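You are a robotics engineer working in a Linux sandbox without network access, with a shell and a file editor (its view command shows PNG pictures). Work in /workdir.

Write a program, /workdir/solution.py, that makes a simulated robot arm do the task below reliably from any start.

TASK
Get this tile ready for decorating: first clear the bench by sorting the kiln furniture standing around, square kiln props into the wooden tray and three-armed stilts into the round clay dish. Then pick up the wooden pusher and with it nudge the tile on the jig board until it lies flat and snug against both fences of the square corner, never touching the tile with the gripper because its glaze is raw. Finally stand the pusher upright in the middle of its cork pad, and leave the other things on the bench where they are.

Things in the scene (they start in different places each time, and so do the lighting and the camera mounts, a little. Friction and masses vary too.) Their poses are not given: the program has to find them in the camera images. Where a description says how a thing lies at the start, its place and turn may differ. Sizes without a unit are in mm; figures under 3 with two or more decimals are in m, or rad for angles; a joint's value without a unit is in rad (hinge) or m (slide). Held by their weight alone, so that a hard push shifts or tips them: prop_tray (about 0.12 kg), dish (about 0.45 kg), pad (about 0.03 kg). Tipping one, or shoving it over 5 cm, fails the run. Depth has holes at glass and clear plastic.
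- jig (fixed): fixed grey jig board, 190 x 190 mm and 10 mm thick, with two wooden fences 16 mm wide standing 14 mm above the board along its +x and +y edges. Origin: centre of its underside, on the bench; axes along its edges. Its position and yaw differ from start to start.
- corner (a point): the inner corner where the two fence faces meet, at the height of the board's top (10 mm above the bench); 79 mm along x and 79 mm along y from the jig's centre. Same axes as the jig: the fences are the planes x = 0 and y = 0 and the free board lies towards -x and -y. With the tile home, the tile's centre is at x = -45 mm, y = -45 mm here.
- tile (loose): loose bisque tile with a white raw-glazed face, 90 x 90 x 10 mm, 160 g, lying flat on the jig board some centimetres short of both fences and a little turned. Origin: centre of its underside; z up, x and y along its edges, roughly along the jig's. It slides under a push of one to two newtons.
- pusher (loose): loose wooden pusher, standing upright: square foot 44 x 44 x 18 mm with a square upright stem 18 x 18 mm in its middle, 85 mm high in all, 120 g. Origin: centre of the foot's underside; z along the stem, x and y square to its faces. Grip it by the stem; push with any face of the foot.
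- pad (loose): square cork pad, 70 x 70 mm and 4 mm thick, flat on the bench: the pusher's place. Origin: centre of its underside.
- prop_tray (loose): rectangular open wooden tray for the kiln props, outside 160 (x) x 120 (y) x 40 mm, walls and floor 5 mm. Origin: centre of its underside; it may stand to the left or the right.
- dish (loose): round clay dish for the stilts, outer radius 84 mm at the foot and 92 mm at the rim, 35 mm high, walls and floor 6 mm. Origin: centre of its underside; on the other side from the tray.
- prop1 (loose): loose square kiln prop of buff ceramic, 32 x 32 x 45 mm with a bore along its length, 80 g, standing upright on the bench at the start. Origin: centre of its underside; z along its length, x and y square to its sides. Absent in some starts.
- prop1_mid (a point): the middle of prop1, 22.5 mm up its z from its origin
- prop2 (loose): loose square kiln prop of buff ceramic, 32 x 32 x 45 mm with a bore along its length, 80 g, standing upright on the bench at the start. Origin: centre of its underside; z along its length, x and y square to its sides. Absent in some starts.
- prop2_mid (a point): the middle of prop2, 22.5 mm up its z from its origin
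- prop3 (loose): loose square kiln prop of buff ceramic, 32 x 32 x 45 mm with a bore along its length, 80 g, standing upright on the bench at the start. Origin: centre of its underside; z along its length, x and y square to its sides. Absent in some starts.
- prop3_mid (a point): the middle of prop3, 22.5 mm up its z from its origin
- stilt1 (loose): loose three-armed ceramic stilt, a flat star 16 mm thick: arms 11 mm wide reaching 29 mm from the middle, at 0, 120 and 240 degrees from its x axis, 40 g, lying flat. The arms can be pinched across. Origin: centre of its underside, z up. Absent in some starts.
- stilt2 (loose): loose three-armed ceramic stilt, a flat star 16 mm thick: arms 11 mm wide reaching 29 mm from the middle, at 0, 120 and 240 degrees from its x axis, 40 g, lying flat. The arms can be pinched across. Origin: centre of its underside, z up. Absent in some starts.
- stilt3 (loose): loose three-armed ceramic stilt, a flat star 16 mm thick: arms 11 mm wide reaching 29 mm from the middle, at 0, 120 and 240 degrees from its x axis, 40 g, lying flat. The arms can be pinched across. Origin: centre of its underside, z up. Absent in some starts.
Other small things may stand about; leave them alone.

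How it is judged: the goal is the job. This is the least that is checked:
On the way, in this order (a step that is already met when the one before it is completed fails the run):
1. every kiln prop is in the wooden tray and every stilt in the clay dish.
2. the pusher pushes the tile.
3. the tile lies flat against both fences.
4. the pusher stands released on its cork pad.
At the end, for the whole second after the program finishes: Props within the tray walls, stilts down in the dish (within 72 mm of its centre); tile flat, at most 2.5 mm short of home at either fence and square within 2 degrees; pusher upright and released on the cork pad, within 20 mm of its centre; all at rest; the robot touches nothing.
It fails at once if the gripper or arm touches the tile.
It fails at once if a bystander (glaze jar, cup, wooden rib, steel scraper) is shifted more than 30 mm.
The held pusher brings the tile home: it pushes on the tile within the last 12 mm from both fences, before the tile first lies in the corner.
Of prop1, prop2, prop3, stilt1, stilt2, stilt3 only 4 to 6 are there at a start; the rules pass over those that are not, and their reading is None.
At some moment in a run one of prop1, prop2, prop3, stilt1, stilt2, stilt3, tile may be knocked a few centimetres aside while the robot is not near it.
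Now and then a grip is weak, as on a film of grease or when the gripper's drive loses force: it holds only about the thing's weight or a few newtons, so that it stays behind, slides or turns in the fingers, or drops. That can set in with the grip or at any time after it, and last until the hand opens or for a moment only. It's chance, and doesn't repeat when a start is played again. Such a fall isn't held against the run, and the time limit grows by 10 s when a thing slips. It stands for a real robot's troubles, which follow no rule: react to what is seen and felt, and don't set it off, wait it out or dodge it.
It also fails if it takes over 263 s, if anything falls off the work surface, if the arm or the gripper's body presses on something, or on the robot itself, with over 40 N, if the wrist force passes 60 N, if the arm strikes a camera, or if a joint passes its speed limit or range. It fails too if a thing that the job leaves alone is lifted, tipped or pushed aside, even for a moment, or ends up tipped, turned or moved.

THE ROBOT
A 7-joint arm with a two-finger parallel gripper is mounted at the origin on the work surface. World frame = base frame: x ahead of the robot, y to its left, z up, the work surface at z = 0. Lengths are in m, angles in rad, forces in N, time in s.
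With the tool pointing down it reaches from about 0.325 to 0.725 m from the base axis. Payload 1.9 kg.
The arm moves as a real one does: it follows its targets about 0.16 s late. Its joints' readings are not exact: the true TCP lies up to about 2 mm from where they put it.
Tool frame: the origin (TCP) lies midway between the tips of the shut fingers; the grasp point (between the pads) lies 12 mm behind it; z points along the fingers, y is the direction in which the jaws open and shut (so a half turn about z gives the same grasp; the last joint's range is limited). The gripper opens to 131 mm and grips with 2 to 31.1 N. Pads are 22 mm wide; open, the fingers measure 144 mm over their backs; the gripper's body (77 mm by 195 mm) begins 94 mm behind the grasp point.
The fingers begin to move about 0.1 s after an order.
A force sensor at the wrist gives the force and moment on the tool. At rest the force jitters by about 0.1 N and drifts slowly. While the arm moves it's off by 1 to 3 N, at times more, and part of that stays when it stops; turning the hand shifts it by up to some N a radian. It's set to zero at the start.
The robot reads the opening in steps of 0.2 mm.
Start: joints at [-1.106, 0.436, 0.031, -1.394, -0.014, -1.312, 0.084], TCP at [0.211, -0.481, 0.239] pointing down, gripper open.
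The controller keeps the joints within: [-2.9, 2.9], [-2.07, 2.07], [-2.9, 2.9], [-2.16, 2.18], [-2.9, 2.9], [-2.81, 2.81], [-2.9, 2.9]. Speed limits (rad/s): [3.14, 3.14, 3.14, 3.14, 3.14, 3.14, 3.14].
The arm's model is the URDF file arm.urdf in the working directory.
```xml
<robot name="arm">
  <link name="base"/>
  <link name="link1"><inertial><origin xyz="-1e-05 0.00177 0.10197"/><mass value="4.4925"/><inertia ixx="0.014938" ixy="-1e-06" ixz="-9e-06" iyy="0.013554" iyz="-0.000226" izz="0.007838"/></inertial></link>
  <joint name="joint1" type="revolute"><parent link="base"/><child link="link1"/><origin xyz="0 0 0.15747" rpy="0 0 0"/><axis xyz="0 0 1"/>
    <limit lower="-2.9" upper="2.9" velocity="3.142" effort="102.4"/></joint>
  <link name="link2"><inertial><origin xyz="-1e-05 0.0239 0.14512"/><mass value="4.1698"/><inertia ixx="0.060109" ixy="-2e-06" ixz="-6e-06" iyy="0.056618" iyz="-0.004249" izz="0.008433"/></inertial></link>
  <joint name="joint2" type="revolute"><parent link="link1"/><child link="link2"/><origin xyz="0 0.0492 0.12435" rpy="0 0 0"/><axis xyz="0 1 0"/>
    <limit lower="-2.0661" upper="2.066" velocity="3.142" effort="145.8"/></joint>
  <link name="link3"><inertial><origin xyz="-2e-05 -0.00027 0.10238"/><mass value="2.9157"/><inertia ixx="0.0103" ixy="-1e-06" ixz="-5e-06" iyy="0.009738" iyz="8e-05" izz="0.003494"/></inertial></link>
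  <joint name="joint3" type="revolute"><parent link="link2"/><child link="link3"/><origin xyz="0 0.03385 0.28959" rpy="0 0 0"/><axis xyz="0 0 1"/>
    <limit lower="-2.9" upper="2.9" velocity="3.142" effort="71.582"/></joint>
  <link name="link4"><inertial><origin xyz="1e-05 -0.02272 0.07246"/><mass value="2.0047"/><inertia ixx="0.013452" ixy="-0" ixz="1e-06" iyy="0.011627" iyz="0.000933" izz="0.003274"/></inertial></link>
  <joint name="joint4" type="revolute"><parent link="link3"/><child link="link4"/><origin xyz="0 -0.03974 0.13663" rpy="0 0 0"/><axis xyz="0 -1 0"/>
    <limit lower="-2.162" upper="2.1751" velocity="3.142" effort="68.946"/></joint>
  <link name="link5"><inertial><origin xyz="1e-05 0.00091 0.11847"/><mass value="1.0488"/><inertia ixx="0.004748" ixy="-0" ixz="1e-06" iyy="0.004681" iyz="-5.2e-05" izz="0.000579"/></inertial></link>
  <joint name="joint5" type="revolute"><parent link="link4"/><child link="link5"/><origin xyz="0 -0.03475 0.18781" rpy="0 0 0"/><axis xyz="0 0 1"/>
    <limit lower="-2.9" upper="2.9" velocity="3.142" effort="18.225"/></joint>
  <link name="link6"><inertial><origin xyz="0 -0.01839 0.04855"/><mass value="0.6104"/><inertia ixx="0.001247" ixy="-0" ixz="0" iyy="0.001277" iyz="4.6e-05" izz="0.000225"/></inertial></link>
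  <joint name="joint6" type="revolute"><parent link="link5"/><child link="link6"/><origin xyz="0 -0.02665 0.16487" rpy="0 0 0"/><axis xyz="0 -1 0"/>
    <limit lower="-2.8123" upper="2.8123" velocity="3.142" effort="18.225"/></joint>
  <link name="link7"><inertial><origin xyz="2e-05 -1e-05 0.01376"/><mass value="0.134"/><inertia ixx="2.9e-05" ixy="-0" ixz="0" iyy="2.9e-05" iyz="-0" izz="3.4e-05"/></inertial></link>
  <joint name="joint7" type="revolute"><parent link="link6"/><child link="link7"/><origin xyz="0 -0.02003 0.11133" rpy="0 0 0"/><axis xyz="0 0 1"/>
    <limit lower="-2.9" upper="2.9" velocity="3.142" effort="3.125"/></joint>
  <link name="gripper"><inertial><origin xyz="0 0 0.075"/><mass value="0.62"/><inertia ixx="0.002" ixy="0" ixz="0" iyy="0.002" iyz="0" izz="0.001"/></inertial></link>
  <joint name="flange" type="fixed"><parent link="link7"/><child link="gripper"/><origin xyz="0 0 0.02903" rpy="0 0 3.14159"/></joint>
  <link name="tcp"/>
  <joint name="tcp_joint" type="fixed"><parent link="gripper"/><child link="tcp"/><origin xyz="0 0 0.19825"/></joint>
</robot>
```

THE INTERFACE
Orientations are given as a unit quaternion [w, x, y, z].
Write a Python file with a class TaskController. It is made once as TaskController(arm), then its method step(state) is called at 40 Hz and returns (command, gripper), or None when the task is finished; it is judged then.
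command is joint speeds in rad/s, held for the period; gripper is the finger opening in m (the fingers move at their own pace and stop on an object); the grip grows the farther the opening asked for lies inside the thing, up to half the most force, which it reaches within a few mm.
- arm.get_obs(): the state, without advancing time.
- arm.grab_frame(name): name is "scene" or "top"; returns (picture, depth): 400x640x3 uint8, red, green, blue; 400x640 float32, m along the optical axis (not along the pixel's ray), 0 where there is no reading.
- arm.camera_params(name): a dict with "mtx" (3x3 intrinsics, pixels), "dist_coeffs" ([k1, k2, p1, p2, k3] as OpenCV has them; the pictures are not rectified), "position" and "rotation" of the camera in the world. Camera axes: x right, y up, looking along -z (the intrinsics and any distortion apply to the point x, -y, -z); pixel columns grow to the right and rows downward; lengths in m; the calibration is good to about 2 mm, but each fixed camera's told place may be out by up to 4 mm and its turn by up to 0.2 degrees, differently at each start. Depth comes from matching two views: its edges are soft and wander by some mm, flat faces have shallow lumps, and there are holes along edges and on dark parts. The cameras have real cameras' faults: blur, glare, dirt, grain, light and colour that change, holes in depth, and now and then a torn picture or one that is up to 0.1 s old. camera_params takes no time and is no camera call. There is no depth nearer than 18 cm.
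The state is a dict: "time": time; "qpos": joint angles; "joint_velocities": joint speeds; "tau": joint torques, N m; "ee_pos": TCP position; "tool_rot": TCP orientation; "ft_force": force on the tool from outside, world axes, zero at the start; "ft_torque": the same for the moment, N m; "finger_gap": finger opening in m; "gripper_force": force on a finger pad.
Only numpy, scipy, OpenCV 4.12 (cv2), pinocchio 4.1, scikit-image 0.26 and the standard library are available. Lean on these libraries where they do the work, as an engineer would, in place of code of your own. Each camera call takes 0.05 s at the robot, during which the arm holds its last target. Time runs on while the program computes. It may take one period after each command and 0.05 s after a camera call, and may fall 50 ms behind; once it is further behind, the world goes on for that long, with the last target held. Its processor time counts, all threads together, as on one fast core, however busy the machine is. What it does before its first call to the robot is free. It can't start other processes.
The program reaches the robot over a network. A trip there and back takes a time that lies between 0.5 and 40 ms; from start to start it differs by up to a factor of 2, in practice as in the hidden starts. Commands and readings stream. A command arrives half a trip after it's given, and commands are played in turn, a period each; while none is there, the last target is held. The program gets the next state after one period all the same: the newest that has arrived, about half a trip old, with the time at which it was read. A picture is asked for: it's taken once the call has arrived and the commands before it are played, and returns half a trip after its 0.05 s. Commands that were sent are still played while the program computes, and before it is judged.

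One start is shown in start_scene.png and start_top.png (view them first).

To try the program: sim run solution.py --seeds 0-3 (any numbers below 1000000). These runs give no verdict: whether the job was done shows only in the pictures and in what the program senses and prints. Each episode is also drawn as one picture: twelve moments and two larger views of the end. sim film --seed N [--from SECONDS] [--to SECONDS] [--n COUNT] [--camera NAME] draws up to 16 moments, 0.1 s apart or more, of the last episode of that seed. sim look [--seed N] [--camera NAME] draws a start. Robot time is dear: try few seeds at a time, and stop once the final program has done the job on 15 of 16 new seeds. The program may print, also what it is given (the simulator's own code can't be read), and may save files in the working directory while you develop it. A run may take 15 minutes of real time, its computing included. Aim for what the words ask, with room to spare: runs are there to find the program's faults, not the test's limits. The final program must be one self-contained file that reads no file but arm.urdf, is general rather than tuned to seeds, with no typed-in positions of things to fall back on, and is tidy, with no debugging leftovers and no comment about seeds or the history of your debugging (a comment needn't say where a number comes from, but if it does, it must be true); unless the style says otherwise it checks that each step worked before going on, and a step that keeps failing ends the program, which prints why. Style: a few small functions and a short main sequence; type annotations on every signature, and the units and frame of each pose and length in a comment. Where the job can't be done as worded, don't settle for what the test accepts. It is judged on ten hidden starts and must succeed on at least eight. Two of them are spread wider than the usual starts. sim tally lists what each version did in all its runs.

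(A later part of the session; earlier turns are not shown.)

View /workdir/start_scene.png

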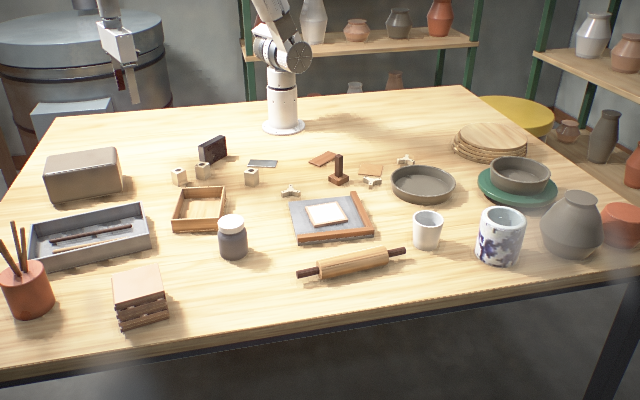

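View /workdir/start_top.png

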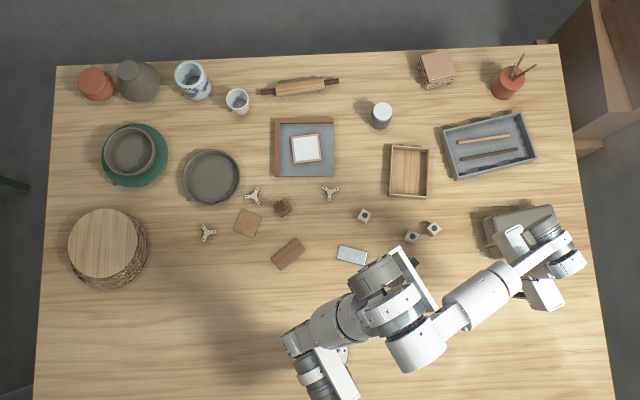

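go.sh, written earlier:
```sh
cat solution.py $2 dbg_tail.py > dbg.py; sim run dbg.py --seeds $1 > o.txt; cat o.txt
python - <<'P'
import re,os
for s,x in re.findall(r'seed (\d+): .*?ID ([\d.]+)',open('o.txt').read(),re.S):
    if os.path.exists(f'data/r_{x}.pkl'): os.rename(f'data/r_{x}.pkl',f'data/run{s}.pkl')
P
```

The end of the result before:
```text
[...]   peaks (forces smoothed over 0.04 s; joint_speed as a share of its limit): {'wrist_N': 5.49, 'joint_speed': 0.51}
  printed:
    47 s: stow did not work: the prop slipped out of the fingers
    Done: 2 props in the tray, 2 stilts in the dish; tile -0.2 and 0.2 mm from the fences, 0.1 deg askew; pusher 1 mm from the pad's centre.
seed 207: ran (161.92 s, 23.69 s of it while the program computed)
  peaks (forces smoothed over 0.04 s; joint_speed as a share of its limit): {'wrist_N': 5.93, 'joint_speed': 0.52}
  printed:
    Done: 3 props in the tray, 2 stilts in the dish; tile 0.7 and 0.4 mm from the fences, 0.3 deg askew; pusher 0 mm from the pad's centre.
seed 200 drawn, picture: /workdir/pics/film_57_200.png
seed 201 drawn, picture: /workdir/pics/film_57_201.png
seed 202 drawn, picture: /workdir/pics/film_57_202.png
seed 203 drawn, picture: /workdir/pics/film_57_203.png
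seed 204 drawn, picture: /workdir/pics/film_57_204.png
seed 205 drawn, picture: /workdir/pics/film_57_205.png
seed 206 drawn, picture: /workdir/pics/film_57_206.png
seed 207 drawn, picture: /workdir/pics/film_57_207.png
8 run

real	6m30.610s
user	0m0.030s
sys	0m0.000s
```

```bash
cd /workdir; sim run solution.py --seeds 208-215 | grep -v drawn; python - <<'E'
import cv2,glob,numpy as np
I=[]
for s in range(200,216):
    im=cv2.imread(glob.glob(f'pics/film_*_{s}.png')[0]); c=cv2.resize(im[790:1020,130:470],None,fx=1.45,fy=1.45,interpolation=cv2.INTER_CUBIC)
    cv2.putText(c,str(s),(5,25),0,.8,(0,0,255),2); I.append(c)
cv2.imwrite('m.png',np.vstack([np.hstack(I[k:k+4]) for k in range(0,16,4)]))
E
```

View /workdir/m.png

```text
seed 208: ran (165.32 s, 16.1 s of it while the program computed)
  peaks (forces smoothed over 0.04 s; joint_speed as a share of its limit): {'wrist_N': 5.6, 'joint_speed': 0.51}
  printed:
    49 s: stow did not work: the prop slipped out of the fingers
    Done: 2 props in the tray, 3 stilts in the dish; tile -0.2 and 0.2 mm from the fences, 0.1 deg askew; pusher 0 mm from the pad's centre.
seed 209: ran (165.17 s, 15.48 s of it while the program computed)
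  peaks (forces smoothed over 0.04 s; joint_speed as a share of its limit): {'wrist_N': 10.02, 'joint_speed': 0.51}
  printed:
    Done: 3 props in the tray, 3 stilts in the dish; tile 1.2 and 1.0 mm from the fences, 0.2 deg askew; pusher 2 mm from the pad's centre.
seed 210: ran (133.73 s, 13.59 s of it while the program computed)
  peaks (forces smoothed over 0.04 s; joint_speed as a share of its limit): {'wrist_N': 5.75, 'joint_speed': 0.51}
  printed:
    Done: 2 props in the tray, 2 stilts in the dish; tile 1.6 and 0.1 mm from the fences, 0.0 deg askew; pusher 3 mm from the pad's centre.
seed 211: ran (157.75 s, 16.18 s of it while the program computed)
  peaks (forces smoothed over 0.04 s; joint_speed as a share of its limit): {'wrist_N': 5.93, 'joint_speed': 0.51}
  printed:
    95 s: stow did not work: the stilt slipped out of the fingers
    Done: 2 props in the tray, 3 stilts in the dish; tile 0.5 and 0.4 mm from the fences, 0.1 deg askew; pusher 1 mm from the pad's centre.
seed 212: ran (149.52 s, 14.6 s of it while the program computed)
  peaks (forces smoothed over 0.04 s; joint_speed as a share of its limit): {'wrist_N': 5.64, 'joint_speed': 0.51}
  printed:
    48 s: stow did not work: the prop slipped out of the fingers
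    Done: 2 props in the tray, 2 stilts in the dish; tile 0.6 and 0.4 mm from the fences, 0.1 deg askew; pusher 2 mm from the pad's centre.
seed 213: ran (128.75 s, 13.21 s of it while the program computed)
  peaks (forces smoothed over 0.04 s; joint_speed as a share of its limit): {'wrist_N': 5.64, 'joint_speed': 0.51}
  printed:
    Done: 2 props in the tray, 2 stilts in the dish; tile 1.8 and -1.6 mm from the fences, 0.3 deg askew; pusher 1 mm from the pad's centre.
seed 214: ran (136.82 s, 13.65 s of it while the program computed)
  peaks (forces smoothed over 0.04 s; joint_speed as a share of its limit): {'wrist_N': 9.82, 'joint_speed': 0.51}
  printed:
    Done: 2 props in the tray, 2 stilts in the dish; tile 0.5 and -0.3 mm from the fences, 0.1 deg askew; pusher 2 mm from the pad's centre.
seed 215: ran (133.2 s, 13.32 s of it while the program computed)
  peaks (forces smoothed over 0.04 s; joint_speed as a share of its limit): {'wrist_N': 5.95, 'joint_speed': 0.52}
  printed:
    Done: 2 props in the tray, 2 stilts in the dish; tile 1.3 and 0.2 mm from the fences, 0.1 deg askew; pusher 1 mm from the pad's centre.
8 run
```

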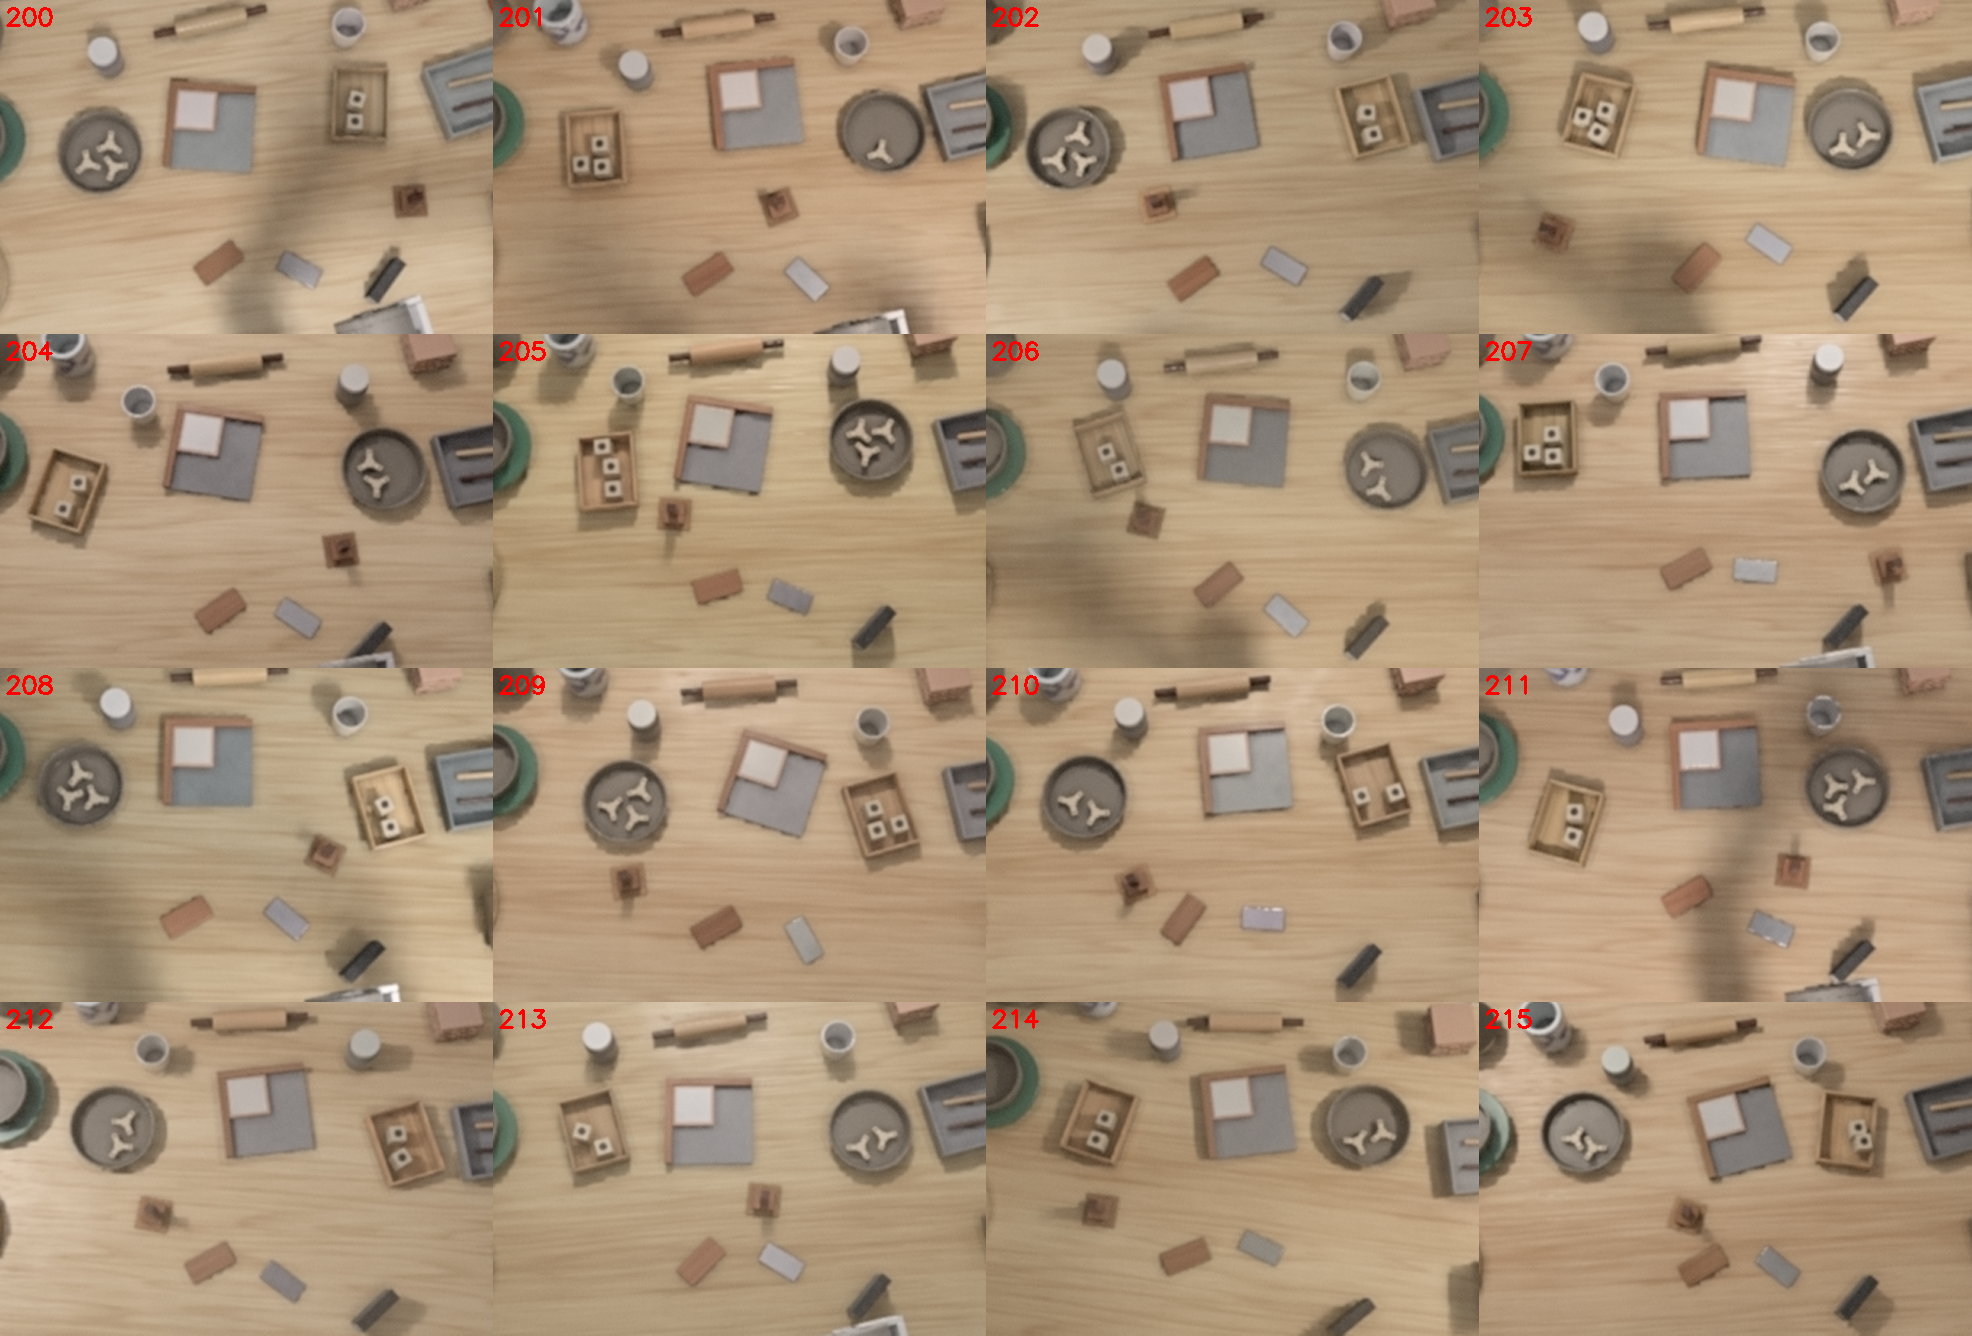

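```bash
cd /workdir; python - <<'E'
import cv2,glob,numpy as np
im=cv2.imread(glob.glob('pics/film_*_215.png')[0])
cv2.imwrite('m.png',np.vstack([cv2.resize(c,None,fx=5,fy=5,interpolation=cv2.INTER_CUBIC) for c in (im[830:930,140:460],im[860:970,730:1050])]))
E
sim film --seed 215 --from 20 --to 90 --n 16 --camera top; sim tally | tail -12
```

View /workdir/m.png

```text
picture: /workdir/pics/part_3_215.png
version 1, grab.py: 2 runs, on seeds 0-1; peak wrist force 0 N, highest fall 0 mm, largest shift of a thing to be left alone 0 mm
version 2, grab.py: 24 runs, on seeds 0-23; peak wrist force 1 N, highest fall 0 mm, largest shift of a thing to be left alone 0 mm
version 3, e1.py: 1 runs, on seeds 2; peak wrist force 17 N, highest fall 0 mm, largest shift of a thing to be left alone 0 mm
version 4, dbg.py: 2 runs, on seeds 0-1; peak wrist force 6 N, highest fall 0 mm, largest shift of a thing to be left alone 0 mm
version 5, dbg.py: 6 runs, on seeds 2-7; peak wrist force 13 N, highest fall 0 mm, largest shift of a thing to be left alone 0 mm
version 6, dbg.py: 2 runs, on seeds 18-19; peak wrist force 2 N, highest fall 72 mm, largest shift of a thing to be left alone 0 mm
version 7, dbg.py: 1 runs, on seeds 18; peak wrist force 6 N, highest fall 39 mm, largest shift of a thing to be left alone 0 mm
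version 8, dbg.py: 2 runs, on seeds 8-9; peak wrist force 7 N, highest fall 706 mm, largest shift of a thing to be left alone 0 mm
version 9, dbg.py: 8 runs, on seeds 100-107; peak wrist force 6 N, highest fall 0 mm, largest shift of a thing to be left alone 0 mm
version 10, dbg.py: 1 runs, on seeds 103; peak wrist force 10 N, highest fall 19 mm, largest shift of a thing to be left alone 0 mm
version 11, solution.py as it stands: 16 runs, on seeds 200-215; peak wrist force 10 N, highest fall 0 mm, largest shift of a thing to be left alone 0 mm
```

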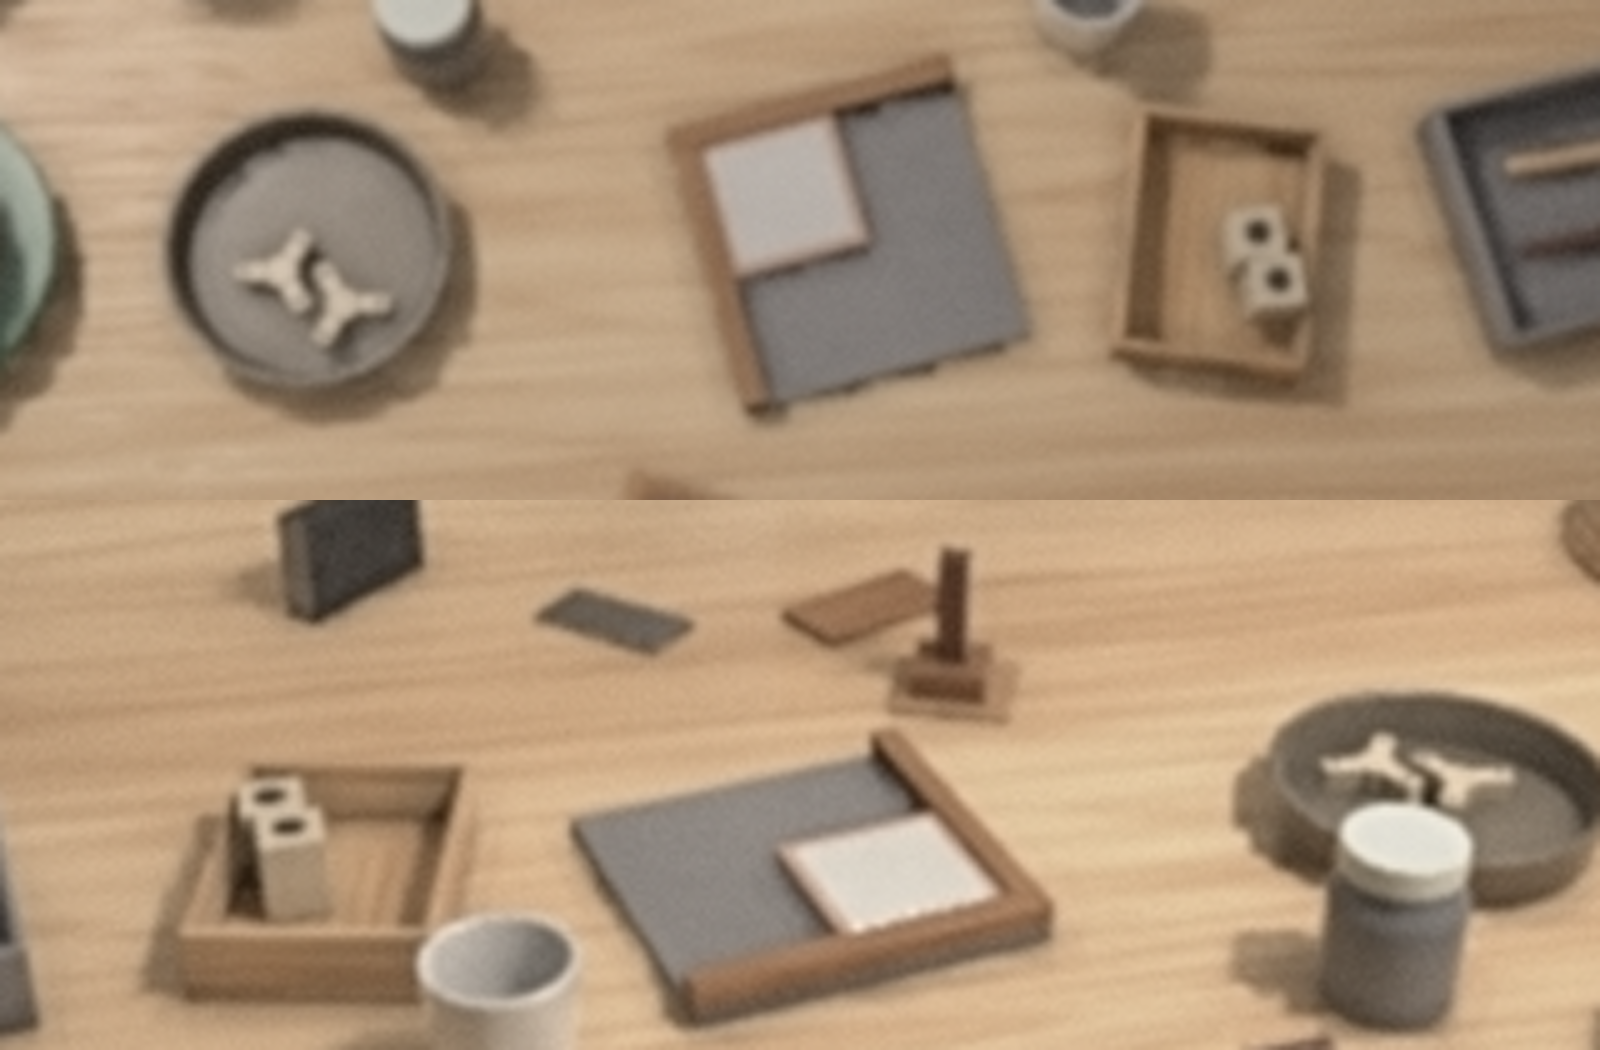

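```bash
cd /workdir; rm -rf data __pycache__ R.pkl o.txt o5.txt m*.png n?.png top.png scene.png go.sh; ls *.py | grep -v '^solution.py$' | xargs rm; ls; wc -l solution.py; grep -n -i -E "seed|debug|open\(" solution.py; sim tally | tail -1
```

```text
arm.urdf
pics
solution.py
start_scene.png
start_top.png
1060 solution.py
version 11, solution.py as it stands: 16 runs, on seeds 200-215; peak wrist force 10 N, highest fall 0 mm, largest shift of a thing to be left alone 0 mm
```

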